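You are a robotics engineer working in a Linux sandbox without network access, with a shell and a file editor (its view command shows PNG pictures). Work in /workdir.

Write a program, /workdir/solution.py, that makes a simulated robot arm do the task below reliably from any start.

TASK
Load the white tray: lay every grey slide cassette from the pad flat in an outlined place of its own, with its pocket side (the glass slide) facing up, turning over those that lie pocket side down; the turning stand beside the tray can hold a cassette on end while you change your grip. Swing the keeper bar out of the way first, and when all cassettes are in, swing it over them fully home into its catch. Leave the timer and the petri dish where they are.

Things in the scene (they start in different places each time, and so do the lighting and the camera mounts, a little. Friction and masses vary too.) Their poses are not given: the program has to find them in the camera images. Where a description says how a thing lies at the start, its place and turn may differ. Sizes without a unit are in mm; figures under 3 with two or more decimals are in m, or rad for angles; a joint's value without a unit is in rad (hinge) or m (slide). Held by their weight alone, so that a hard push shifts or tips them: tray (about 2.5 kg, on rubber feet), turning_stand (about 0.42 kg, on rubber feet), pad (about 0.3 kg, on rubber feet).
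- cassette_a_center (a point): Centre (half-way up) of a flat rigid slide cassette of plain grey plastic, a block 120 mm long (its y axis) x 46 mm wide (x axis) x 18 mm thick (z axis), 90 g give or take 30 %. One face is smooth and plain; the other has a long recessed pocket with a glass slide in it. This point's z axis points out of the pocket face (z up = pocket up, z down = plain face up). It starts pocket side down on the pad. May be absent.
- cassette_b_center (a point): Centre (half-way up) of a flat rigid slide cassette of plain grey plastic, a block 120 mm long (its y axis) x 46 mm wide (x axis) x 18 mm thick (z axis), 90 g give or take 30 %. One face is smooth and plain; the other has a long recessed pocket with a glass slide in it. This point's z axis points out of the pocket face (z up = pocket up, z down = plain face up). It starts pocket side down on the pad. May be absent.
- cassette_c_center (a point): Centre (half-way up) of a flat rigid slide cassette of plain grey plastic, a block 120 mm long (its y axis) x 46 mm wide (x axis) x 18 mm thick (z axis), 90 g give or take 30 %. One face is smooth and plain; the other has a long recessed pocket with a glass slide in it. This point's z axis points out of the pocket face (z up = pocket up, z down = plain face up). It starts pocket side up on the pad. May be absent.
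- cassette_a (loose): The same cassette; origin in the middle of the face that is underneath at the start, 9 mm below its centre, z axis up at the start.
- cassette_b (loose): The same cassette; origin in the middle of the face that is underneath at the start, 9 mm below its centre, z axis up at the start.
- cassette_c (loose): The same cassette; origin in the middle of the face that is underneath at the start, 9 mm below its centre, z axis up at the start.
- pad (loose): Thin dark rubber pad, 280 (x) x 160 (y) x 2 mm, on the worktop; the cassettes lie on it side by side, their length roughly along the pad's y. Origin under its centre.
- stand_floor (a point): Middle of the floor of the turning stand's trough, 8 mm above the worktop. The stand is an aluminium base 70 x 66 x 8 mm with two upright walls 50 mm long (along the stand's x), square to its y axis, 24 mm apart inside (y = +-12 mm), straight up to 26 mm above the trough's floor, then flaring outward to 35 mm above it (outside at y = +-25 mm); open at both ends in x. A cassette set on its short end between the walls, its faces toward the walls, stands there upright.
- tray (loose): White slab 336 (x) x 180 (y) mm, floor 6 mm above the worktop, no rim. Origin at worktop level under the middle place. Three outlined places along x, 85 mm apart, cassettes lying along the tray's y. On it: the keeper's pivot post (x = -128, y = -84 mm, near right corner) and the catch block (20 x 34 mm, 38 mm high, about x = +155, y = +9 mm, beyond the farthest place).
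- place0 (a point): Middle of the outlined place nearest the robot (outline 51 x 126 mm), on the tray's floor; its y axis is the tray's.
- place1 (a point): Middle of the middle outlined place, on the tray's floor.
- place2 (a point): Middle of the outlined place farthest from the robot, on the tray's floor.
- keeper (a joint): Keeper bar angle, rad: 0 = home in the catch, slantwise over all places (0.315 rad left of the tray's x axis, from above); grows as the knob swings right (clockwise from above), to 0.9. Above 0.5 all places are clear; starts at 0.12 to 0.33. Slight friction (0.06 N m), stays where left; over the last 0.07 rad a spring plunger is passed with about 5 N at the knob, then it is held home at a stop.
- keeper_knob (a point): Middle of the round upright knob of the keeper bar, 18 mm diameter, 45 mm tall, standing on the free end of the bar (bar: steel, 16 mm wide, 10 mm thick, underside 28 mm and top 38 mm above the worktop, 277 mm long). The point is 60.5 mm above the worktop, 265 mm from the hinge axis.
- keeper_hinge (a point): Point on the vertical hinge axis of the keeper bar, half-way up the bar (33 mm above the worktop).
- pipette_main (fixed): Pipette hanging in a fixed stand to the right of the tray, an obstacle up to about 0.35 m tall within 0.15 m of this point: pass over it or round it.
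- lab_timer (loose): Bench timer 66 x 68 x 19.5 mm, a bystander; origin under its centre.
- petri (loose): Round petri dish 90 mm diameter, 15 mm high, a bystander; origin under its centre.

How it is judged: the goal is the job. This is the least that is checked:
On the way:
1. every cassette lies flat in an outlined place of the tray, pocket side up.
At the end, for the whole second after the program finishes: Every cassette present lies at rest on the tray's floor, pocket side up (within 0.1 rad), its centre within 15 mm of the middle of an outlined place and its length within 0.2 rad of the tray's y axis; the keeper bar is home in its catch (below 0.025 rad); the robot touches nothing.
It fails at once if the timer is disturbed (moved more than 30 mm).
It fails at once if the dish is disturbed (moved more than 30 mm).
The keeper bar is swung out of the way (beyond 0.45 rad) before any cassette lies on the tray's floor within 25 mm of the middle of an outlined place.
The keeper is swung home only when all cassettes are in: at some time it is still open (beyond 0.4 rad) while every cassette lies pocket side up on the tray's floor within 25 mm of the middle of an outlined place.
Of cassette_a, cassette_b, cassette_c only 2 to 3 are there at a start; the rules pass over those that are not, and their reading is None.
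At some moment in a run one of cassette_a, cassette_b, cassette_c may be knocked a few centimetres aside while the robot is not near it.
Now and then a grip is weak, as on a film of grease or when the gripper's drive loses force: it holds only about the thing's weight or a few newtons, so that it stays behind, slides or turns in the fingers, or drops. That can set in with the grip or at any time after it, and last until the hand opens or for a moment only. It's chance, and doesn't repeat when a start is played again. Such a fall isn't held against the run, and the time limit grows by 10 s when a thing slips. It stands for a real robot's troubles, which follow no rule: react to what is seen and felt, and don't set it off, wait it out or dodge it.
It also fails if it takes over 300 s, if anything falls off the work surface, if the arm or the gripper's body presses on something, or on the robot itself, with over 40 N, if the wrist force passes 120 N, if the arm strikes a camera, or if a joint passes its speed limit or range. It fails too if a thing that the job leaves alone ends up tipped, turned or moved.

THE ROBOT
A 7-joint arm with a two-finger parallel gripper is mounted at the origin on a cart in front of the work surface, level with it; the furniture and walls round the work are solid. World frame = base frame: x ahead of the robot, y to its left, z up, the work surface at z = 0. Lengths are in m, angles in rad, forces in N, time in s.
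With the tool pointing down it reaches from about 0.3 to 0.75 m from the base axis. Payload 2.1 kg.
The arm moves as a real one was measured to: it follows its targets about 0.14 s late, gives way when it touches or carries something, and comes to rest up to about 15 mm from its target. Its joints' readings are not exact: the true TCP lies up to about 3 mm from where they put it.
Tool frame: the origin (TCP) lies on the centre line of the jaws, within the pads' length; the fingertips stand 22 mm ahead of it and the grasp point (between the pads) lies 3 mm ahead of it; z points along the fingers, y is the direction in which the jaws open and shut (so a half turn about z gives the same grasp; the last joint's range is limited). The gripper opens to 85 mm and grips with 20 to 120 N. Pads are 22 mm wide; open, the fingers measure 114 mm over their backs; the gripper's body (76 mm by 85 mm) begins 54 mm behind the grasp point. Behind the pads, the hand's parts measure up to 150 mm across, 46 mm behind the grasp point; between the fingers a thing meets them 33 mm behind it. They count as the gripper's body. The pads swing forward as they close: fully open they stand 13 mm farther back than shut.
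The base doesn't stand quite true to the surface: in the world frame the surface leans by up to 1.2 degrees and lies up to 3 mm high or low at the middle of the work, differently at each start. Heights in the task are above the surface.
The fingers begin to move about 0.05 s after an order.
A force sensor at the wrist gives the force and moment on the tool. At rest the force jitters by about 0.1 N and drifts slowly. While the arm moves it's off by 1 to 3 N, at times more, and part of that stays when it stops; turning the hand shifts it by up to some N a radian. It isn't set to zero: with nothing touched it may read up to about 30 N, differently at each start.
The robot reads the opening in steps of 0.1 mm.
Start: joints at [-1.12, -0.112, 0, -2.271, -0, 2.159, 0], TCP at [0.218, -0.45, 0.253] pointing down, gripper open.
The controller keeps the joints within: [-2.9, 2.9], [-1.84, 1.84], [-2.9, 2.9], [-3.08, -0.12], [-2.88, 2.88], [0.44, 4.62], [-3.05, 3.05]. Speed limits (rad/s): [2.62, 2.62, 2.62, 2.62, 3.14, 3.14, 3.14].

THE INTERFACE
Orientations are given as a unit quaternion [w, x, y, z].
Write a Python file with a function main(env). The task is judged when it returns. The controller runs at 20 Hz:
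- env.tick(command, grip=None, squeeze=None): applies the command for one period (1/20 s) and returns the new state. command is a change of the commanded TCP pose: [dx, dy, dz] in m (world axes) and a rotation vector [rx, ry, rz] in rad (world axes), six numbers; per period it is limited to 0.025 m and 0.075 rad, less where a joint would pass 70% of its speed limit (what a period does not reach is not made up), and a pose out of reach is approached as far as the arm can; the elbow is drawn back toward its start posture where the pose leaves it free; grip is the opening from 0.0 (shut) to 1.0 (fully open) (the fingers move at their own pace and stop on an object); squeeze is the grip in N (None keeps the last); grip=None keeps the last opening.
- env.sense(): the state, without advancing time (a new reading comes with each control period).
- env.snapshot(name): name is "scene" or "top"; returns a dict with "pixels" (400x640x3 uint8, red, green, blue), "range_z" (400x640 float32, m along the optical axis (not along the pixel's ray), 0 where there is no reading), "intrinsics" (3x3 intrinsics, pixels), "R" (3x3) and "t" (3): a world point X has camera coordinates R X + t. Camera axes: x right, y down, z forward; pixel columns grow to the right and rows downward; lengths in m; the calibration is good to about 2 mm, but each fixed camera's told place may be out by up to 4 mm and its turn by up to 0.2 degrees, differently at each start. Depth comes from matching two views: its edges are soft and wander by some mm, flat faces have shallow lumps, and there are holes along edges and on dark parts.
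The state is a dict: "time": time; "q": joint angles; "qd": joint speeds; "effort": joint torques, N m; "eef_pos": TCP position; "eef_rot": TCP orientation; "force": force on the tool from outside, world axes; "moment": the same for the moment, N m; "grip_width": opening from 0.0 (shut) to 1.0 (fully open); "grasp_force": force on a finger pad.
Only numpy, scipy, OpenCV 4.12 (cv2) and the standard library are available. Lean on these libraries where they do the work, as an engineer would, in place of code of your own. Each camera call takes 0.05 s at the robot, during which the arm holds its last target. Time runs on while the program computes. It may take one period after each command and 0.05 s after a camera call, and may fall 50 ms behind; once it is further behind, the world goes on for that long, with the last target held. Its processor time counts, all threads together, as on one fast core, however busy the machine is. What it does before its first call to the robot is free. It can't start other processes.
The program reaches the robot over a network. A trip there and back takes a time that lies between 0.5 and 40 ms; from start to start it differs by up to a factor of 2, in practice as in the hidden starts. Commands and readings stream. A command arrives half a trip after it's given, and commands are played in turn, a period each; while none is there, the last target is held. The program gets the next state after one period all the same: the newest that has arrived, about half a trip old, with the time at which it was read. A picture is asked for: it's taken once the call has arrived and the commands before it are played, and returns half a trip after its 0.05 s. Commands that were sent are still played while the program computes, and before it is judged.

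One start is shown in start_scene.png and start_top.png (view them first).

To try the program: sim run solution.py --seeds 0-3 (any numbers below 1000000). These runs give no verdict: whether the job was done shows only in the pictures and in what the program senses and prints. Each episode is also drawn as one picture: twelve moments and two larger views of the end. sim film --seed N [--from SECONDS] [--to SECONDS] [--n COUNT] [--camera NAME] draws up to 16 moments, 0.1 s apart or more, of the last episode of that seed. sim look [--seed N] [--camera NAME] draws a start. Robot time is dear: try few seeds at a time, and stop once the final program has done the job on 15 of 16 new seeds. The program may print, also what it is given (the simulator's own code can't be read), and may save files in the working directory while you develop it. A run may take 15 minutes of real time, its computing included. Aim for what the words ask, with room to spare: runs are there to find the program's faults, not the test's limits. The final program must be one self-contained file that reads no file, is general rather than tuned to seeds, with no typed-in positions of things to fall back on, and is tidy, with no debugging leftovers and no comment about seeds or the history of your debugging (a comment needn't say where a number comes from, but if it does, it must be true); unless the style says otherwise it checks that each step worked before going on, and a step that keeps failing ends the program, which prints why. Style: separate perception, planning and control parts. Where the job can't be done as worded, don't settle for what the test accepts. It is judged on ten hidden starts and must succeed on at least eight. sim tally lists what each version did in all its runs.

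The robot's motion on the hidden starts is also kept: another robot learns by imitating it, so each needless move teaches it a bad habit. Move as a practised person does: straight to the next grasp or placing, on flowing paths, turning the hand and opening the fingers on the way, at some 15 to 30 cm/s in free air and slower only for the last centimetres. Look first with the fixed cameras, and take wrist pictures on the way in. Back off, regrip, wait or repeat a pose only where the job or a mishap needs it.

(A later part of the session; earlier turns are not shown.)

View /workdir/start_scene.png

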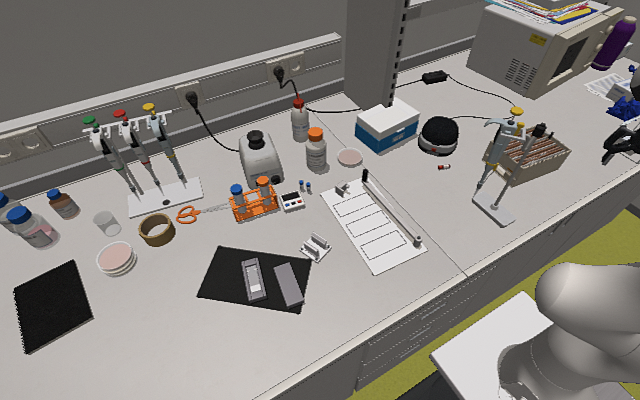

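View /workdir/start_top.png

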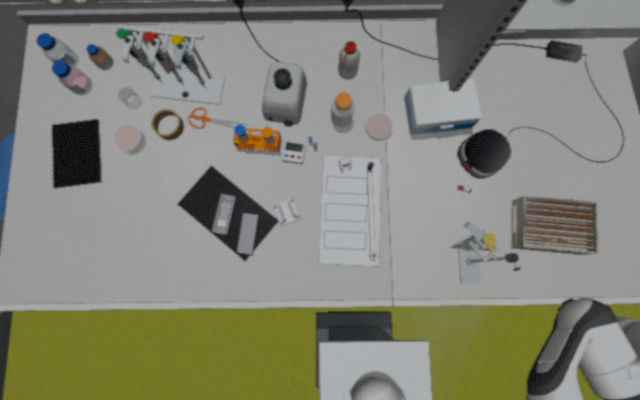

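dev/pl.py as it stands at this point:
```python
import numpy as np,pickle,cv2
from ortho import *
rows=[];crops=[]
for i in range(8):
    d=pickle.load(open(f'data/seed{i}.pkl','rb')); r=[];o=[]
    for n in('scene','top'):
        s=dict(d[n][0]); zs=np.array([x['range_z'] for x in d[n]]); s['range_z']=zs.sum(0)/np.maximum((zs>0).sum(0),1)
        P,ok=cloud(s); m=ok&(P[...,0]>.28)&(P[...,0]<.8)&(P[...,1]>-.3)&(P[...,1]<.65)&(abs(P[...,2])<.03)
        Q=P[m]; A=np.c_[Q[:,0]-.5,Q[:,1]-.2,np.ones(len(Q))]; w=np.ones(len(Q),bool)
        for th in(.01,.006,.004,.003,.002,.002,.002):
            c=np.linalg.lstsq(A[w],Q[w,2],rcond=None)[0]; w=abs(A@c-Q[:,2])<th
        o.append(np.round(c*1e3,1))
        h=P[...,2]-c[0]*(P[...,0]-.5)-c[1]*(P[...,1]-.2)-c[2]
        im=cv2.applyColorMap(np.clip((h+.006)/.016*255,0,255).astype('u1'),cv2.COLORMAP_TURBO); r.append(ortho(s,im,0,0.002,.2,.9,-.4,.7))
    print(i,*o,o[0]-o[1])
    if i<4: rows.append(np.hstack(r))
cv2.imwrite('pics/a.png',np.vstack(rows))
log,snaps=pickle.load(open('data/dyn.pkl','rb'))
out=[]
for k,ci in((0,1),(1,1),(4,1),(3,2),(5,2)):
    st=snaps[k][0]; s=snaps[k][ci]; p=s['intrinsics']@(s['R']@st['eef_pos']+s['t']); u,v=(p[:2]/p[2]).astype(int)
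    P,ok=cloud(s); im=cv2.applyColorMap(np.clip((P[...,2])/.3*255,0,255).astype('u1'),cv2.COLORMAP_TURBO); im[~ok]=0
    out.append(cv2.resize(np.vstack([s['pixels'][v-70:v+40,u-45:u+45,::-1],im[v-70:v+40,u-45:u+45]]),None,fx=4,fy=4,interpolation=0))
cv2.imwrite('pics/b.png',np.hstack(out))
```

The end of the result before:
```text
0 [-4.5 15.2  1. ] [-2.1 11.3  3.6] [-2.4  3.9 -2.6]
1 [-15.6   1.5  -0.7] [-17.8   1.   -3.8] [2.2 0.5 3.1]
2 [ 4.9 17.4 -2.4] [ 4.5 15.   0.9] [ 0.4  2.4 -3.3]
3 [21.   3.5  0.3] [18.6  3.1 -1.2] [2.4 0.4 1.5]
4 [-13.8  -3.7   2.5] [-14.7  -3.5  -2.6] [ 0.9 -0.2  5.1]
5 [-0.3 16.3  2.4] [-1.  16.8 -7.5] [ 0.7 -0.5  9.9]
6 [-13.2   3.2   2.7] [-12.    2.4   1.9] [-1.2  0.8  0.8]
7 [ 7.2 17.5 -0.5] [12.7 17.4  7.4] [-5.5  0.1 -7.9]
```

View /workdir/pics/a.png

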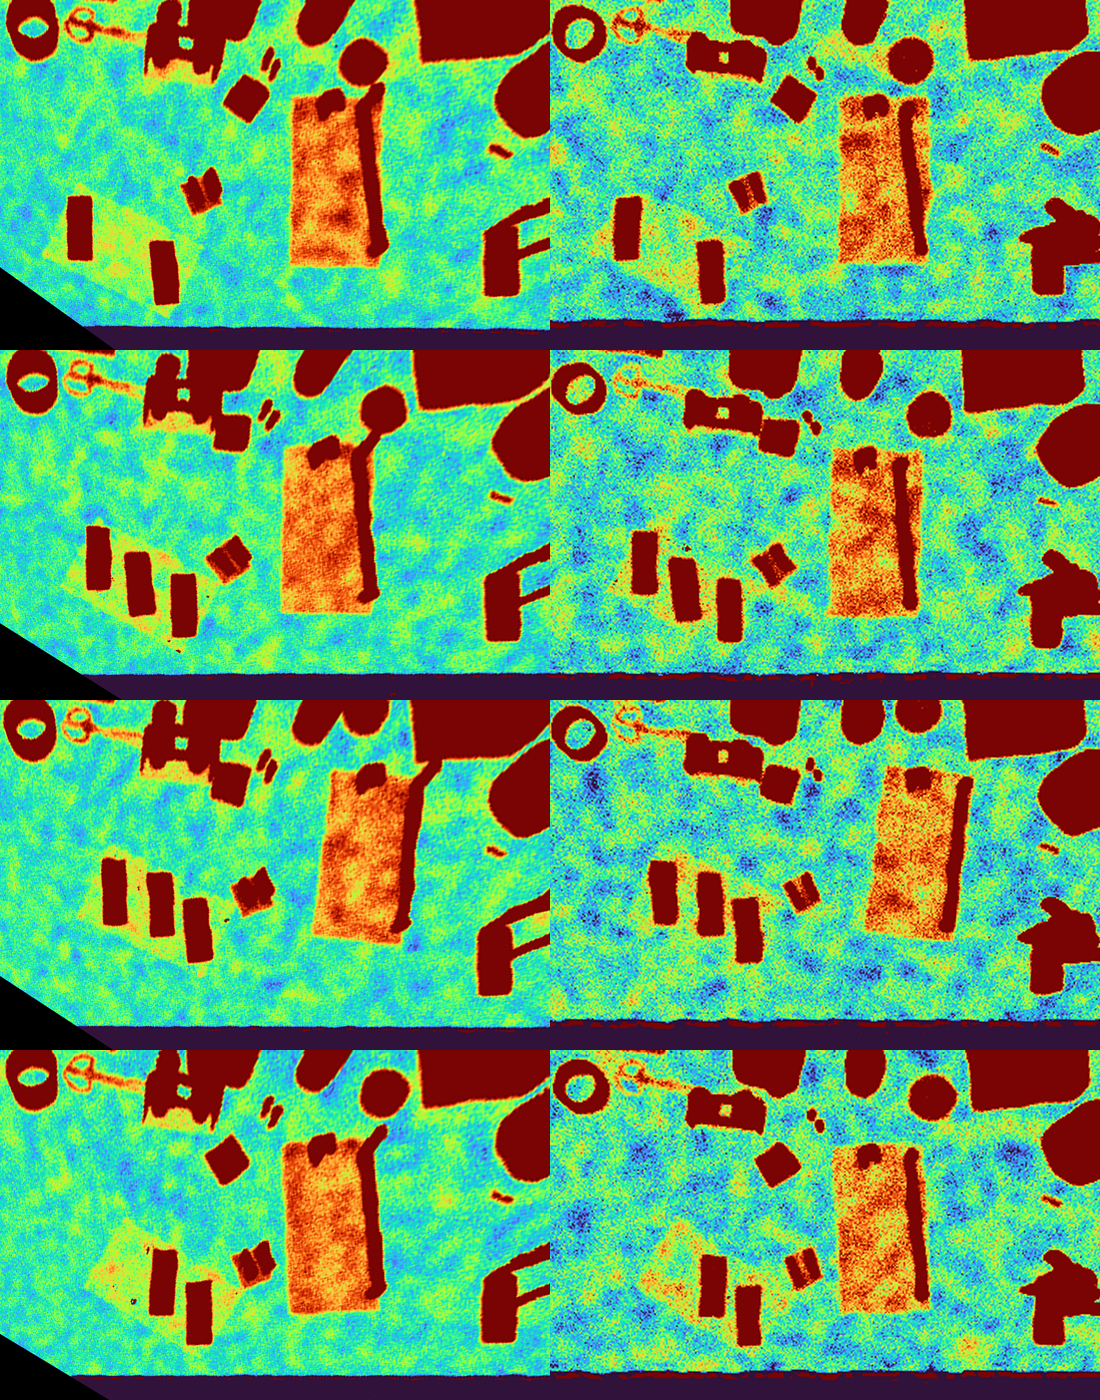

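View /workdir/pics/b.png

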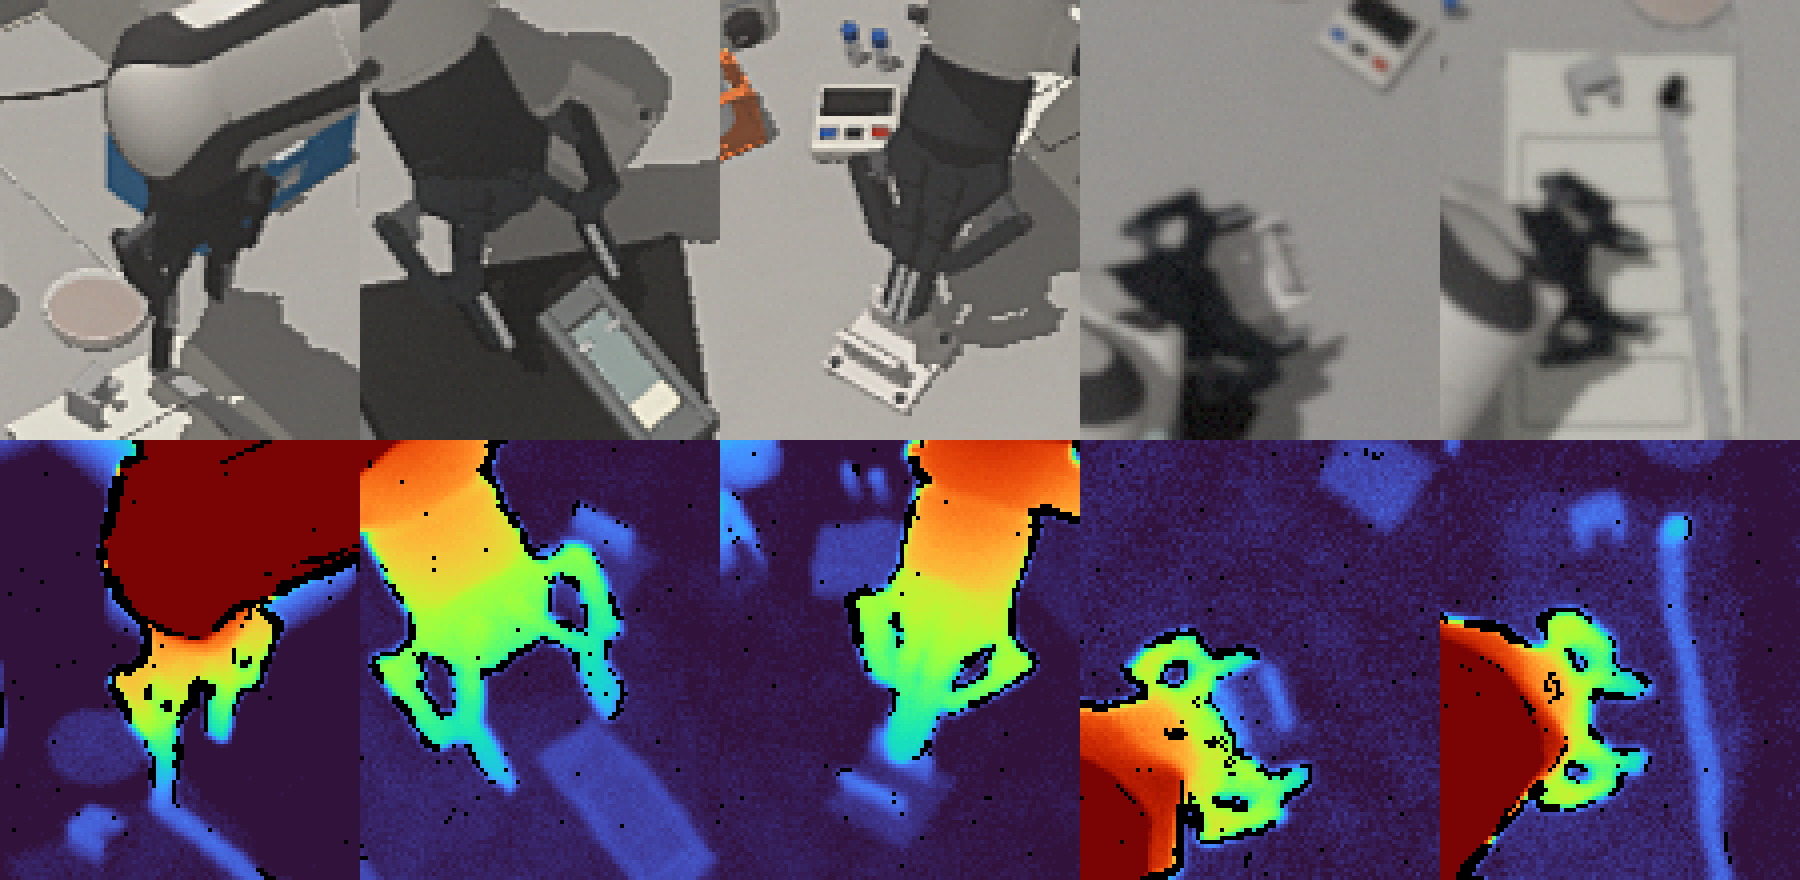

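```bash
cd /workdir; mkdir -p src; cat > src/1_geometry.py <<'E'
"""Load the slide cassettes into the tray, pocket side up, and close the keeper over them.

The program has five parts: geometry, perception, planning, control and the job itself.
Poses are 4x4 matrices in the bench frame, which is the world frame tilted and shifted so
that the worktop is z = 0. Lengths are in m, angles in rad, forces in N.
"""
import itertools
from collections import deque
from dataclasses import dataclass

import cv2
import numpy as np
from scipy import ndimage, optimize
from scipy.spatial import cKDTree
from scipy.spatial.transform import Rotation

cv2.setNumThreads(1)


class GiveUp(Exception):
    """The job cannot go on; the message says why."""


class Mishap(Exception):
    """A step did not work; the job looks again and carries on from what it sees."""


# ======================================================================================
# Geometry: poses, and the shapes of the things and of the robot
# ======================================================================================

X, Y, Z = np.eye(3)


def pose(position=(0, 0, 0), rotation=np.eye(3)):
    T = np.eye(4)
    T[:3, :3], T[:3, 3] = rotation, position
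    return T


def turn(rotvec):
    return cv2.Rodrigues(np.asarray(rotvec, float))[0]


def rotvec_of(rotation):
    return Rotation.from_matrix(rotation).as_rotvec()


def planar(x, y, yaw, z=0.0):
    return pose((x, y, z), turn(yaw * Z))


def yaw_of(T):
    return np.arctan2(T[1, 0], T[0, 0])


def inverse(T):
    return pose(-T[:3, :3].T @ T[:3, 3], T[:3, :3].T)


def shifted(T, offset):
    return pose(T[:3, 3] + offset, T[:3, :3])


def to_bench(T, points):
    return points @ T[:3, :3].T + T[:3, 3]


def to_local(T, points):
    return (points - T[:3, 3]) @ T[:3, :3]


def distance(A, B):
    return np.linalg.norm(A[:3, 3] - B[:3, 3])


def angle_between(A, B):
    return np.arccos(np.clip((np.sum(A[:3, :3] * B[:3, :3]) - 1) / 2, -1, 1))


def unit(v):
    return v / np.linalg.norm(v)


def span(low, high, step):
    return np.linspace(low, high, max(2, int(round((high - low) / step)) + 1))


class Solid:
    """A union of boxes, each given as (pose of its centre, half sizes)."""

    def __init__(self, boxes):
        self.boxes = [(T, np.asarray(half, float)) for T, half in boxes]

    def __add__(self, other):
        return Solid(self.boxes + other.boxes)

    def at(self, T):
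        return Solid([(T @ B, half) for B, half in self.boxes])

    def distance(self, points):
        """Signed distance from each point to the solid."""
        nearest = np.full(points.shape[:-1], np.inf)
        for T, half in self.boxes:
            x, y, z = np.moveaxis(np.abs(to_local(T, points)) - half, -1, 0)
            outside = np.sqrt(np.maximum(x, 0) ** 2 + np.maximum(y, 0) ** 2 + np.maximum(z, 0) ** 2)
            nearest = np.minimum(nearest, outside + np.minimum(np.maximum(np.maximum(x, y), z), 0))
        return nearest

    def corners(self):
        signs = np.array(list(itertools.product((-1, 1), repeat=3)))
        return np.vstack([to_bench(T, signs * half) for T, half in self.boxes])

    def surface(self, step, inset=0.0):
        """Points on the outer faces, kept `inset` away from the edges, and their normals."""
        points, normals = [], []
        for T, half in self.boxes:
            for axis, sign in itertools.product(range(3), (-1, 1)):
                ranges = [span(-max(h - inset, 0), max(h - inset, 0), step) for h in half]
                ranges[axis] = [sign * half[axis]]
                face = np.stack(np.meshgrid(*ranges), -1).reshape(-1, 3)
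                points.append(to_bench(T, face))
                normals.append(np.tile(sign * T[:3, axis], (len(face), 1)))
        points, normals = np.vstack(points), np.vstack(normals)
        outer = self.distance(points + 0.001 * normals) > 0.0005
        return points[outer], normals[outer]


def block(x, y, z):
    """A box from its three (low, high) ranges, in mm."""
    ranges = np.array([x, y, z]) / 1000
    return Solid([(pose(ranges.mean(1)), np.abs(ranges[:, 1] - ranges[:, 0]) / 2)])


HALF = np.array([0.023, 0.060, 0.009])      # cassette half sizes; its z points out of the pocket
CASSETTE = Solid([(pose(), HALF)])

STAND_FLOOR = 0.008
STAND = block((-35, 35), (-33, 33), (0, 8))
for side in (-1, 1):
    STAND += block((-25, 25), (12 * side, 17 * side), (8, 35))
    STAND += Solid([(pose((0, 0.0185 * side, 0.0375), turn(side * np.pi / 4 * X)),
                     (0.025, 0.0065, 0.002))])

PAD_SIZE, PAD_TOP = np.array([0.280, 0.160]), 0.002
TRAY_HALF, TRAY_FLOOR = np.array([0.168, 0.090]), 0.006
PLACES_X = (-0.085, 0.0, 0.085)
OUTLINE_HALF = np.array([0.0255, 0.063])
HINGE = np.array([-0.128, -0.084, 0.0])
TRAY_FITTINGS = block((-140, -116), (-96, -72), (6, 46)) + block((128, 167), (-14, 30), (6, 40))
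KEEPER_HOME_YAW, KNOB_RADIUS = 0.315, 0.265
KEEPER = block((0, 277), (-8, 8), (28, 38)) + block((256, 274), (-9, 9), (38, 83))

MAX_OPENING = 0.085
PAD_HALF_WIDTH = 0.011


def fingertip_reach(opening):
    """How far the fingertips stand ahead of the TCP; the pads swing forward as they close."""
    return 0.022 - 0.013 * (opening / MAX_OPENING) ** 2.6


def hand_solid(opening):
    """Fingers, linkage, body and wrist in the tool frame."""
    gap, tip = 500 * opening, 1000 * fingertip_reach(opening)
    knuckle = 63 + 12 * opening / MAX_OPENING
    hand = (block((-20, 20), (-knuckle, knuckle), (-75, -30))
            + block((-38, 38), (-43, 43), (-145, -51))
            + block((-55, 55), (-55, 55), (-320, -145)))
    for side in (-1, 1):
        hand += block((-11, 11), (side * gap, side * (gap + 9)), (tip - 22, tip))
        hand += block((-14, 14), (side * gap, side * (gap + 15)), (-30, tip - 22))
    return hand


E
cat > src/2_perception.py <<'E'
# ======================================================================================
# Perception
# ======================================================================================

CAMERAS = ("scene", "top")
CAMERA_WEIGHTS = np.array([0.6, 0.4])       # the nearer camera's errors are the smaller
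REACH = 0.86                                # things are sought this far from the base
FIELD = np.array([[0.15, 0.90], [-0.55, 0.80]])


class View:
    """One picture with its depth readings as points; `frame` takes world to bench."""

    def __init__(self, shots, frame=np.eye(4)):
        shot = shots[0]
        depths = np.array([s["range_z"] for s in shots], np.float32)
        self.depth = depths.sum(0) / np.maximum((depths > 0).sum(0, dtype=np.float32), 1)
        self.grey = np.mean([cv2.cvtColor(s["pixels"], cv2.COLOR_RGB2GRAY) for s in shots],
                            0, np.float32)
        self.K = np.asarray(shot["intrinsics"], float)
        self.camera = frame @ inverse(pose(shot["t"], shot["R"]))
        rows, cols = np.indices(self.depth.shape, np.float32)
        rays = cv2.merge([cols * self.depth, rows * self.depth, self.depth])
        cloud = cv2.transform(rays, np.c_[self.camera[:3, :3] @ np.linalg.inv(self.K),
                                          self.camera[:3, 3]])
        self.cloud = cloud
        x, y, z = cv2.split(cloud)
        self.valid = ((self.depth > 0) & (z > -0.04) & (x > FIELD[0, 0]) & (x < FIELD[0, 1])
                      & (y > FIELD[1, 0]) & (y < FIELD[1, 1]))

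    def points(self, low=-np.inf, high=np.inf):
        z = self.cloud[..., 2]
        return self.cloud[self.valid & (z > low) & (z < high)].astype(float)

    def project(self, points):
        p = to_local(self.camera, points) @ self.K.T
        return p[..., 0] / p[..., 2], p[..., 1] / p[..., 2], p[..., 2]

    def brightness(self, points):
        u, v, _ = self.project(points)
        return ndimage.map_coordinates(self.grey, [v, u], order=1, mode="nearest")

    def beyond(self, points):
        """How far past each point the camera sees: negative if it is hidden, NaN if unread."""
        u, v, z = self.project(points)
        depth = ndimage.map_coordinates(self.depth, [v, u], order=0)
        return np.where(depth > 0, depth - z, np.nan)

    def facing(self, points, normals):
        sight = self.camera[:3, 3] - points
        return np.sum(sight * normals, 1) > 0.3 * np.linalg.norm(sight, axis=1)


class Grid:
    """A raster over a rectangle; rows run along x and columns along y."""

    def __init__(self, limits, cell):
        self.origin, self.cell = limits[:, 0], cell
        self.shape = tuple(np.ceil((limits[:, 1] - limits[:, 0]) / cell).astype(int) + 1)

    def index(self, points):
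        ij = np.rint((points[:, :2] - self.origin) / self.cell).astype(int)
        return tuple(np.clip(ij, 0, np.array(self.shape) - 1).T)

    def centres(self, z=0.0):
        xy = np.moveaxis(np.indices(self.shape), 0, -1) * self.cell + self.origin
        return np.dstack([xy, np.full(self.shape, z)])

    def highest(self, points):
        heights = np.zeros(self.shape)
        np.maximum.at(heights, self.index(points), points[:, 2])
        return heights.astype(np.float32)

    def match(self, image, pattern, radius, yaws):
        """The planar pose at which pattern(|x|, |y|) correlates best with the image."""
        n = int(radius / self.cell)
        i, j = (np.indices((2 * n + 1, 2 * n + 1)) - n) * self.cell
        padded = cv2.copyMakeBorder(image.astype(np.float32), n, n, n, n, cv2.BORDER_CONSTANT)
        best_score, best = -np.inf, None
        for yaw in yaws:
            c, s = np.cos(yaw), np.sin(yaw)
            template = pattern(np.abs(c * i + s * j), np.abs(c * j - s * i)).astype(np.float32)
            _, score, _, (col, row) = cv2.minMaxLoc(cv2.matchTemplate(padded, template, cv2.TM_CCORR))
            if score > best_score:
                best_score, best = score, planar(*(self.origin + np.array([row, col]) * self.cell), yaw)
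        return best


def rectangle(half, border):
    """A matching pattern: +1 inside a rectangle and -1 in a border round it."""
    def pattern(x, y):
        outside = np.maximum(x - half[0], y - half[1])
        return np.clip(-outside / 0.002, -1, 1) * (outside < border)
    return pattern


def thinned(points, cell):
    """One point from each occupied cube."""
    keys = np.floor(points / cell).astype(np.int64) @ np.array([1 << 40, 1 << 20, 1])
    return points[np.unique(keys, return_index=True)[1]]


def near(points, centre, radius):
    offset = points - centre
    return points[np.einsum("ij,ij->i", offset, offset) < radius ** 2]


# ---- the worktop and the cameras ----

WORK_MIDDLE = np.array([0.5, 0.2, 0.0])     # the point about which the worktop's lean is reckoned


def worktop_plane(view):
    """Slopes along x and y, and height at the middle of the work."""
    points = view.points(-0.03, 0.03)[::5]
    points = points[np.linalg.norm(points[:, :2], axis=1) < REACH]
    A = np.c_[points[:, :2] - WORK_MIDDLE[:2], np.ones(len(points))]
    inliers = np.ones(len(points), bool)
    for tolerance in (0.01, 0.006, 0.004, 0.003, 0.002, 0.002, 0.002):
        plane = np.linalg.lstsq(A[inliers], points[inliers, 2], rcond=None)[0]
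        inliers = np.abs(A @ plane - points[:, 2]) < tolerance
    return plane


def levelling(plane):
    """The transform that takes a plane to z = 0."""
    tilt = turn((-plane[1], plane[0], 0))
    return pose(WORK_MIDDLE, tilt) @ pose(-WORK_MIDDLE - plane[2] * Z)


def planar_alignment(points, targets):
    """The shift and turn about z that best takes the points to the targets."""
    a, b = points - points.mean(0), targets - targets.mean(0)
    yaw = np.arctan2(np.sum(a[:, 0] * b[:, 1] - a[:, 1] * b[:, 0]), np.sum(a * b))
    return planar(*targets.mean(0), yaw) @ planar(*-points.mean(0), 0)


# ---- fitting known shapes to depth ----

class Model:
    """A solid with the surface samples needed to compare it with pictures."""

    def __init__(self, solid, inset):
        self.solid = solid
        self.samples, self.normals = solid.surface(0.005, inset)
        self.radius = np.linalg.norm(solid.corners(), axis=1).max()

    def compare(self, T, views):
        """The samples that the cameras confirm, and those that they see through."""
        points, normals = to_bench(T, self.samples), self.normals @ T[:3, :3].T
        confirmed, missing = [], []
        for view in views:
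            facing = view.facing(points, normals)
            beyond = view.beyond(points[facing])
            confirmed.append(self.samples[facing][np.abs(beyond) < 0.008])
            missing.append(self.samples[facing][beyond > 0.011])
        return np.vstack(confirmed), np.vstack(missing)

    def evidence(self, T, views):
        return tuple(len(samples) for samples in self.compare(T, views))

    def fit(self, T, points, views, freedom=np.eye(6), scales=(0.004, 0.003) + (0.002,) * 5):
        """Refine a pose so that the points lie on the surface and no face is seen through.

        The columns of `freedom` are the allowed motions: (shift, turn) in the solid's frame.
        """
        points = near(points, T[:3, 3], self.radius + 0.03)
        damping = 2 * np.diag([1, 1, 1, 0.003, 0.003, 0.003])
        probes = np.vstack([np.zeros(3), 1e-5 * np.eye(3)])[:, None]
        for scale in scales:
            local = to_local(T, points)
            local = local[np.abs(self.solid.distance(local)) < 3 * scale]
            if len(local) < 20:
                break
            d = self.solid.distance(local + probes)
            error, direction = d[0], (d[1:] - d[0]).T / 1e-5
            weight = 1 / (1 + (error / scale) ** 2)
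            missing = self.compare(T, views)[1]
            if len(missing):
                pull = local[cKDTree(local).query(missing)[1]] - missing
                length = np.linalg.norm(pull, axis=1) + 1e-9
                local, error = np.vstack([local, missing]), np.r_[error, length]
                direction = np.vstack([direction, pull / length[:, None]])
                weight = np.r_[weight, 1 / (1 + (length / (4 * scale)) ** 2)]
            J = np.c_[direction, np.cross(local, direction)] @ freedom
            H = J.T @ (J * weight[:, None]) + freedom.T @ damping @ freedom
            step = freedom @ np.linalg.solve(H, J.T @ (weight * error))
            T = T @ pose(step[:3], turn(step[3:]))
        return T


CASSETTE_MODEL = Model(CASSETTE, 0.003)
STAND_MODEL = Model(STAND, 0.003)
SLIDING = np.eye(6)[:, [0, 1, 5]]           # the motions of a thing that lies flat


# ---- tray, keeper, stand and pad ----

def find_tray(views):
    """The tray's rough pose, from its raised floor."""
    grid = Grid(FIELD, 0.005)
    floor = np.vstack([view.points(-0.01, 0.012) for view in views])
    count, total = np.zeros(grid.shape), np.zeros(grid.shape)
    np.add.at(count, grid.index(floor), 1)
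    np.add.at(total, grid.index(floor), floor[:, 2])
    height = total / np.maximum(count, 1)
    raised = np.clip(1.5 - np.abs(height - TRAY_FLOOR) / 0.002, -1, 1) * (count > 0)
    return grid.match(raised, rectangle(TRAY_HALF, 0.015), 0.21, span(-0.6, 0.6, 0.05))


def refine_tray(tray, view):
    """Fit the three dark outlines in one picture."""
    a, b = OUTLINE_HALF
    lines = [(np.c_[np.full(24, x + s * a), np.linspace(-b, b, 24)], X)
             for x in PLACES_X for s in (-1, 1)]
    lines += [(np.c_[np.linspace(x - a, x + a, 12), np.full(12, s * b)], Y)
              for x in PLACES_X for s in (-1, 1)]
    middle = np.vstack([np.c_[xy, np.full(len(xy), TRAY_FLOOR)] for xy, _ in lines])
    across = np.vstack([np.tile(normal, (len(xy), 1)) for xy, normal in lines])
    samples = middle + 0.006 * np.array([-1, 0, 1])[:, None, None] * across

    def moved(v):
        return tray @ planar(v[0] / 1000, v[1] / 1000, v[2] / 100)

    def cost(v):
        left, line, right = view.brightness(to_bench(moved(v), samples))
        return -np.mean(np.clip(np.minimum(left, right) / (line + 1) - 1, 0, 0.5))

    start = min(itertools.product((-6, -3, 0, 3, 6), (-6, -3, 0, 3, 6), (-2.5, 0, 2.5)), key=cost)
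    simplex = np.array(start) + np.vstack([np.zeros(3), 1.5 * np.eye(3)])
    best = optimize.minimize(cost, start, method="Nelder-Mead",
                             options={"initial_simplex": simplex, "xatol": 0.1, "fatol": 1})
    if -best.fun < 0.02:
        raise GiveUp("the tray's outlined places were not found")
    return moved(best.x)


def keeper_pose(tray, angle):
    return tray @ planar(*HINGE[:2], KEEPER_HOME_YAW - angle)


def measure_keeper(tray, views):
    """The keeper's angle, from the top of its bar; None if the bar is hidden."""
    points = to_local(keeper_pose(tray, 0), np.vstack([v.points(0.034, 0.043) for v in views]))
    radius, angle = np.hypot(points[:, 0], points[:, 1]), -np.arctan2(points[:, 1], points[:, 0])
    swept = (radius > 0.06) & (radius < 0.24) & (angle > -0.1) & (angle < 1.0)
    radius, angle = radius[swept], angle[swept]
    on_bar = np.abs(angle - span(-0.05, 0.95, 0.01)[:, None]) * radius < 0.009
    on_bar = on_bar[on_bar.sum(1).argmax()]
    if on_bar.sum() < 30:
        return None
    for _ in range(3):
        estimate = np.average(angle[on_bar], weights=radius[on_bar] ** 2)
        on_bar = np.abs(angle - estimate) * radius < 0.011
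    return estimate


def find_stand(points, tray):
    """The turning stand's rough pose, from its two walls."""
    grid = Grid(FIELD, 0.004)
    height = grid.highest(points)
    wall = np.clip((height - 0.025) / 0.008, -1, 1) - 4 * (height > 0.055)
    on_tray = np.all(np.abs(to_local(tray, grid.centres())[..., :2]) < TRAY_HALF + 0.01, -1)
    wall[on_tray] = -1

    def pattern(x, y):
        walls = (x < 0.025) & (np.abs(y - 0.019) < 0.006)
        return np.where(walls, 1.0, -0.3 * ((x < 0.036) & (y < 0.036)))

    wall[ndimage.maximum_filter(height, 15) > 0.06] = 0
    return grid.match(wall, pattern, 0.052, span(-1.5, 1.5, 0.15))


def find_pad(view):
    """The pose of the dark pad."""
    grid = Grid(FIELD, 0.006)
    cells = grid.centres(PAD_TOP)
    brightness = view.brightness(cells)
    dark = np.where(brightness < 0.4 * np.median(brightness), 1.0, -0.3)
    dark[~(np.abs(view.beyond(cells)) < 0.01) | (np.linalg.norm(cells, axis=2) > REACH)] = 0
    return grid.match(dark, rectangle(PAD_SIZE / 2, 0.015), 0.18, span(-1.5, 1.5, 0.12))


# ---- cassettes ----

def largest_plane(points):
    """The pose of the plane that holds most of the points (z is its upward normal), and those."""
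    a, b, c = points[np.random.default_rng(0).integers(len(points), size=(3, 80))]
    normals = np.cross(b - a, c - a)
    normals /= np.linalg.norm(normals, axis=1, keepdims=True) + 1e-12
    normals[np.linalg.norm(normals, axis=1) < 0.5] = Z
    on_plane = np.abs(points @ normals.T - np.sum(a * normals, 1)) < 0.003
    face = points[on_plane[:, on_plane.sum(0).argmax()]]
    axes = np.linalg.eigh(np.cov(face.T))[1]
    normal = axes[:, 0] * np.copysign(1, axes[2, 0])
    return pose(face.mean(0), np.c_[np.cross(axes[:, 2], normal), axes[:, 2], normal]), face


def cassette_guesses(points):
    """Poses that put a broad or a narrow face of a cassette on the points' largest plane."""
    plane, face = largest_plane(points)
    local = to_local(plane, face)
    grid = Grid(np.c_[local.min(0)[:2] - 0.02, local.max(0)[:2] + 0.02], 0.003)
    covered = np.zeros(grid.shape, np.uint8)
    covered[grid.index(local)] = 1
    covered = 2.0 * cv2.morphologyEx(covered, cv2.MORPH_CLOSE, np.ones((3, 3))) - 1
    yaws = span(-np.pi / 2, np.pi / 2, 0.1)
    broad = plane @ grid.match(covered, rectangle(HALF[:2], 0.004), 0.07, yaws)
    narrow = plane @ grid.match(covered, rectangle(HALF[[2, 1]], 0.004), 0.07, yaws)
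    sides = (-1, 1) if plane[2, 2] < 0.7 else (-1,)
    return ([broad @ pose(side * HALF[2] * Z) for side in sides]
            + [narrow @ pose(side * HALF[0] * Z, turn(np.pi / 2 * Y)) for side in sides])


def settled(T, points, views):
    """Fit a cassette; one that lies about flat is taken to be level."""
    T = CASSETTE_MODEL.fit(T, points, views)
    if abs(T[2, 2]) > np.cos(0.06):
        level = turn(np.cross(T[:3, 2], Z) * np.sign(T[2, 2])) @ T[:3, :3]
        T = pose(T[:3, 3], level)
    return T


def is_cassette(T, views, least=60):
    confirmed, missing = CASSETTE_MODEL.evidence(T, views)
    return confirmed >= least and missing < 0.1 * confirmed


def clusters(points):
    """Groups of points that hang together seen from above, largest first."""
    grid = Grid(FIELD, 0.005)
    occupied = np.zeros(grid.shape, bool)
    occupied[grid.index(points)] = True
    labels = ndimage.label(occupied, np.ones((3, 3)))[0][grid.index(points)]
    sizes = np.bincount(labels, minlength=1)
    return [points[labels == k] for k in np.argsort(-sizes) if sizes[k] >= 70]


def find_cassettes(points, views, most):
    """Poses of up to `most` cassettes among the points, however they lie."""
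    found, groups = [], clusters(points)[:5]
    while groups and len(found) < most:
        group = groups.pop(0)
        fits = [settled(T, group, views) for T in cassette_guesses(group)]
        explained = [CASSETTE.at(T).distance(group) < 0.006 for T in fits]
        good = [k for k, T in enumerate(fits) if explained[k].sum() >= 70 and is_cassette(T, views)
                and CASSETTE.at(T).corners()[:, 2].min() > -0.008]
        if good:
            best = max(good, key=lambda k: explained[k].sum())
            found.append(fits[best])
            groups = clusters(group[~explained[best]]) + groups
    return found


def pocket_contrast(T, view):
    """How much brighter the slide's label is than the rim beside it, on the face towards
    the camera, and which face that is (+1 or -1). The contrast is None if the face is hidden."""
    side = np.sign(to_local(T, view.camera[:3, 3])[2])
    x, y = np.meshgrid([-0.018, -0.005, 0.0, 0.005, 0.018], span(-0.044, 0.044, 0.004))
    points = to_bench(T, np.dstack([x, y, np.full(x.shape, side * HALF[2])]))
    seen = np.all(np.abs(view.beyond(points)) < 0.012, axis=1)
    if seen.mean() < 0.5 or not view.facing(T[None, :3, 3], side * T[None, :3, 2])[0]:
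        return None, side
    brightness = view.brightness(points)[seen]
    ratio = brightness[:, 1:4].min(1) / np.maximum(brightness[:, 0], brightness[:, 4])
    return np.sort(ratio)[-3:].mean(), side


E
cat > dev/build.sh <<'E'
cat /workdir/src/[0-9]_*.py > /workdir/solution.py
E
cat > dev/t1.py <<'E'
import sys,pickle,time; sys.path.insert(0,'/workdir')
from solution import *
np.set_printoptions(precision=1,suppress=True,linewidth=200)
def f(T): return np.r_[T[:2,3]*1e3,np.degrees(yaw_of(T))]
def colour_fit(T,view):
    T=planar(T[0,3],T[1,3],yaw_of(T),0.020)
    pts=[];ns=[]
    for s in(-1,1):
        for y in np.linspace(-.05,.05,25): pts.append((s*.023,y,0));ns.append((s,0,0))
        for x in np.linspace(-.018,.018,10): pts.append((x,s*.06,0));ns.append((0,s,0))
    pts=np.array(pts);ns=np.array(ns)
    mv=lambda v:T@planar(v[0]/1e3,v[1]/1e3,v[2]/100)
    def c(v):
        return -np.mean(sum(view.brightness(to_bench(mv(v),pts-d*ns))-view.brightness(to_bench(mv(v),pts+d*ns)) for d in (.001,.002,.003)))
    r=optimize.minimize(c,np.zeros(3),method='Nelder-Mead',options={'initial_simplex':np.vstack([np.zeros(3),1.5*np.eye(3)])})
    return mv(r.x)
prof=[[],[]]; trs=[[],[]]
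for i in range(8):
    d=pickle.load(open(f'data/seed{i}.pkl','rb')); t0=time.process_time()
    fr=[levelling(worktop_plane(View(d[n][:2]))) for n in CAMERAS]
    V=[View(d[n][:2],F) for n,F in zip(CAMERAS,fr)]; t1=time.process_time()
    tr=find_tray(V); trays=[refine_tray(tr,v) for v in V]; t2=time.process_time()
    print(i,'tray',f(tr),f(trays[0]),f(trays[0])-f(trays[1]),[round(measure_keeper(t,[v]),3) for t,v in zip(trays,V)])
    P=[v.points(0.005,0.2) for v in V]
    st=find_stand(np.vstack(P),trays[0]); sts=[STAND_MODEL.fit(st,p,[v],SLIDING) for p,v in zip(P,V)]; t3=time.process_time()
    print('  stand',f(st),f(sts[0]),f(sts[0])-f(sts[1]),[STAND_MODEL.evidence(s,[v]) for s,v in zip(sts,V)])
    pad=find_pad(V[0]); 
    for k in(0,1): prof[k].append(to_local(sts[k],P[k])); trs[k].append(to_local(trays[k],P[k]))
    A=np.vstack(P); A=A[np.all(abs(to_local(pad,A)[:,:2])<PAD_SIZE/2+.03,1)&(A[:,2]>.01)]; A=A[STAND.at(sts[0]).distance(A)>.008]
    C=find_cassettes(A,V,3); t4=time.process_time()
    for c in C:
        cs=[settled(c,p[p[:,2]>.01],[v]) for p,v in zip(P,V)]; cf=[colour_fit(a,v) for a,v in zip(cs,V)]
        print('  cas',f(cs[0]),round(cs[0][2,3]*1e3,1),round(cs[1][2,3]*1e3,1),'diff',f(cs[0])-f(cs[1]),'cdiff',f(cf[0])-f(cf[1]),'d-c',f(cs[0])-f(cf[0]),f(cs[1])-f(cf[1]),CASSETTE_MODEL.evidence(c,V),[round(pocket_contrast(a,v)[0],2) for a,v in zip(cs,V)])
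    print('  pad',f(pad),'t',np.diff([t0,t1,t2,t3,t4])*1e3)
im=np.full((1000,1600,3),255,'u1')
for k in(0,1):
    p=np.vstack(prof[k]); p=p[(abs(p[:,0])<.018)&(abs(p[:,1])<.05)]
    for q in p: cv2.circle(im,(int(400+800*k+q[1]*7000),int(400-q[2]*7000)),1,(0,0,0),-1)
    for q in STAND.surface(.001)[0]:
        if abs(q[0])<.001: cv2.circle(im,(int(400+800*k+q[1]*7000),int(400-q[2]*7000)),1,(0,0,255),-1)
    p=np.vstack(trs[k]); p=p[(abs(p[:,0])<.19)&(abs(p[:,1])<.12)&(p[:,2]>.015)]; p=p[np.argsort(p[:,2])]
    col=cv2.applyColorMap(np.clip((p[:,2]-.02)/.04*255,0,255).astype('u1'),cv2.COLORMAP_TURBO)[:,0]
    for q,c in zip(p,col): cv2.circle(im,(int(400+800*k+q[0]*2000),int(720-q[1]*2000)),1,c.tolist(),-1)
    for T,h in TRAY_FITTINGS.boxes: cv2.rectangle(im,(int(400+800*k+(T[0,3]-h[0])*2000),int(720-(T[1,3]-h[1])*2000)),(int(400+800*k+(T[0,3]+h[0])*2000),int(720-(T[1,3]+h[1])*2000)),(0,0,0))
cv2.imwrite('pics/a.png',im)
E
sh dev/build.sh; OMP_NUM_THREADS=1 OPENBLAS_NUM_THREADS=1 python3 dev/t1.py
```

View /workdir/pics/a.png

```text
0 tray [540.   30.   -2.9] [525.4  44.8  -0.5] [-5.7 -1.5 -0.3] [np.float64(0.163), np.float64(0.166)]
  stand [514.  302.   25.8] [508.3 301.5  22.1] [-7.5  0.6 -3.1] [(293, 27), (134, 42)]
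  cas [435.4 540.6  91. ] 10.8 10.5 diff [-4.1 -0.4  3.9] cdiff [-5.9  0.1  0.8] d-c [0.4 0.2 1.7] [-1.4  0.7 -1.5] (437, 10) [np.float32(0.99), np.float32(1.05)]
  cas [349.7 374.2  95.4] 8.4 8.0 diff [-6.1 -1.4  1.2] cdiff [-6.5 -0.7  0.1] d-c [ 0.4 -1.4  0.8] [-0.1 -0.7 -0.3] (420, 8) [np.float32(1.85), np.float32(1.67)]
  pad [396.  458.   65.3] t [ 46.5  67.3  33.2 119.1]
1 tray [535.   50.   -2.9] [530.5  53.2  -1.4] [  4.8 -11.7  -0.4] [np.float64(0.138), np.float64(0.2)]
  stand [470.  250.   34.4] [471.5 250.   37.3] [ 1.  -1.5  0. ] [(229, 15), (136, 34)]
  cas [427.6 423.6  95.7] 11.3 12.1 diff [ 4.9 -4.9 -0.6] cdiff [ 4.5 -4.1 -0.1] d-c [ 1.6 -1.8  0.6] [ 1.2 -1.   1. ] (446, 6) [np.float32(0.98), np.float32(1.04)]
  cas [384.6 336.   91.2] 8.1 7.9 diff [ 4.9 -4.  -0.7] cdiff [ 4.  -4.5  0.8] d-c [-0.3 -1.9  0.1] [-1.2 -2.4  1.6] (418, 6) [np.float32(1.72), np.float32(1.39)]
  cas [478.  504.   90.5] 11.0 11.8 diff [ 4.1 -5.4 -0.1] cdiff [ 4.3 -4.2  0.6] d-c [ 1.2 -0.7  1.1] [1.4 0.5 1.8] (430, 14) [np.float32(0.97), np.float32(1.03)]
  pad [426.  422.   58.4] t [ 46.8  81.   34.2 167. ]
2 tray [590.  -35.   -8.6] [594.9 -46.3  -5.3] [  9.8 -24.4   1.4] [np.float64(0.14), np.float64(0.3)]
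  stand [514.  198.   25.8] [508.2 200.   24.1] [-5.1  4.8 -3.7] [(239, 2), (136, 44)]
  cas [435.4 308.4  95.7] 11.6 10.7 diff [-4.  4. -0.] cdiff [-5.8  4.4 -0.1] d-c [ 1.8 -1.6  0.3] [ 0.  -1.3  0.3] (416, 27) [np.float32(0.98), np.float32(1.01)]
  cas [507.1 471.9  91.4] 8.4 7.8 diff [-5.4  3.  -2.1] cdiff [-5.6  4.5  0.7] d-c [ 0.4 -1.4 -0. ] [0.2 0.1 2.7] (439, 3) [np.float32(1.88), np.float32(1.58)]
  cas [484.9 381.   93.7] 11.1 10.4 diff [-4.   3.4  2.7] cdiff [-5.9  4.5 -0.1] d-c [ 1.3 -0.9  0.3] [-0.5  0.2 -2.6] (417, 24) [np.float32(0.98), np.float32(1.05)]
  pad [474.  386.   65.3] t [ 37.   65.4  32.6 168.6]
3 tray [545.   40.    2.9] [533.7  37.4   3. ] [-11.6  -4.4  -3.8] [np.float64(0.145), np.float64(0.223)]
  stand [462.  194.   25.8] [464.6 198.8  23.4] [1.3 5.1 1.8] [(243, 8), (134, 42)]
  cas [429.2 376.5  85.6] 8.3 8.0 diff [ 0.8  3.3 -2.3] cdiff [0.  4.9 0.3] d-c [ 0.7 -1.3 -1.2] [-0.   0.3  1.5] (453, 0) [np.float32(1.7), np.float32(1.45)]
  cas [370.9 305.2  91. ] 10.8 10.2 diff [-0.2  2.   1. ] cdiff [0.1 4.7 0.6] d-c [ 1.4 -1.7  0.1] [ 1.7  1.  -0.3] (399, 7) [np.float32(0.99), np.float32(1.04)]
  pad [420.  374.   58.4] t [ 22.9  61.2  30.7 104.3]
4 tray [550.   30.    2.9] [543.8  33.1   2.6] [ 5.  -2.3  0.4] [np.float64(0.067), np.float64(0.072)]
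  stand [550. 230.  43.] [548.2 229.   39.9] [ 1.6 -0.  -0.2] [(241, 6), (140, 35)]
  cas [384.2 319.1  86. ] 8.2 7.6 diff [ 2.3 -2.5  0.1] cdiff [ 2.4 -1.9  0.8] d-c [ 0.8 -1.6  0.3] [ 0.9 -1.   0.9] (428, 2) [np.float32(1.67), np.float32(1.45)]
  cas [478.  469.1  84.7] 11.1 10.6 diff [ 2.  -2.1  1.5] cdiff [ 2.  -0.9  0.7] d-c [ 1.4 -0.6 -0.2] [ 1.3  0.6 -1. ] (446, 4) [np.float32(0.98), np.float32(1.04)]
  pad [432.  398.   51.6] t [ 24.7  53.5  26.6 112.6]
Traceback (most recent call last):
  File "/workdir/dev/t1.py", line 22, in <module>
    tr=find_tray(V); trays=[refine_tray(tr,v) for v in V]; t2=time.process_time()
                            ~~~~~~~~~~~^^^^^^
  File "/workdir/solution.py", line 409, in refine_tray
    raise GiveUp("the tray's outlined places were not found")
solution.GiveUp: the tray's outlined places were not found
```

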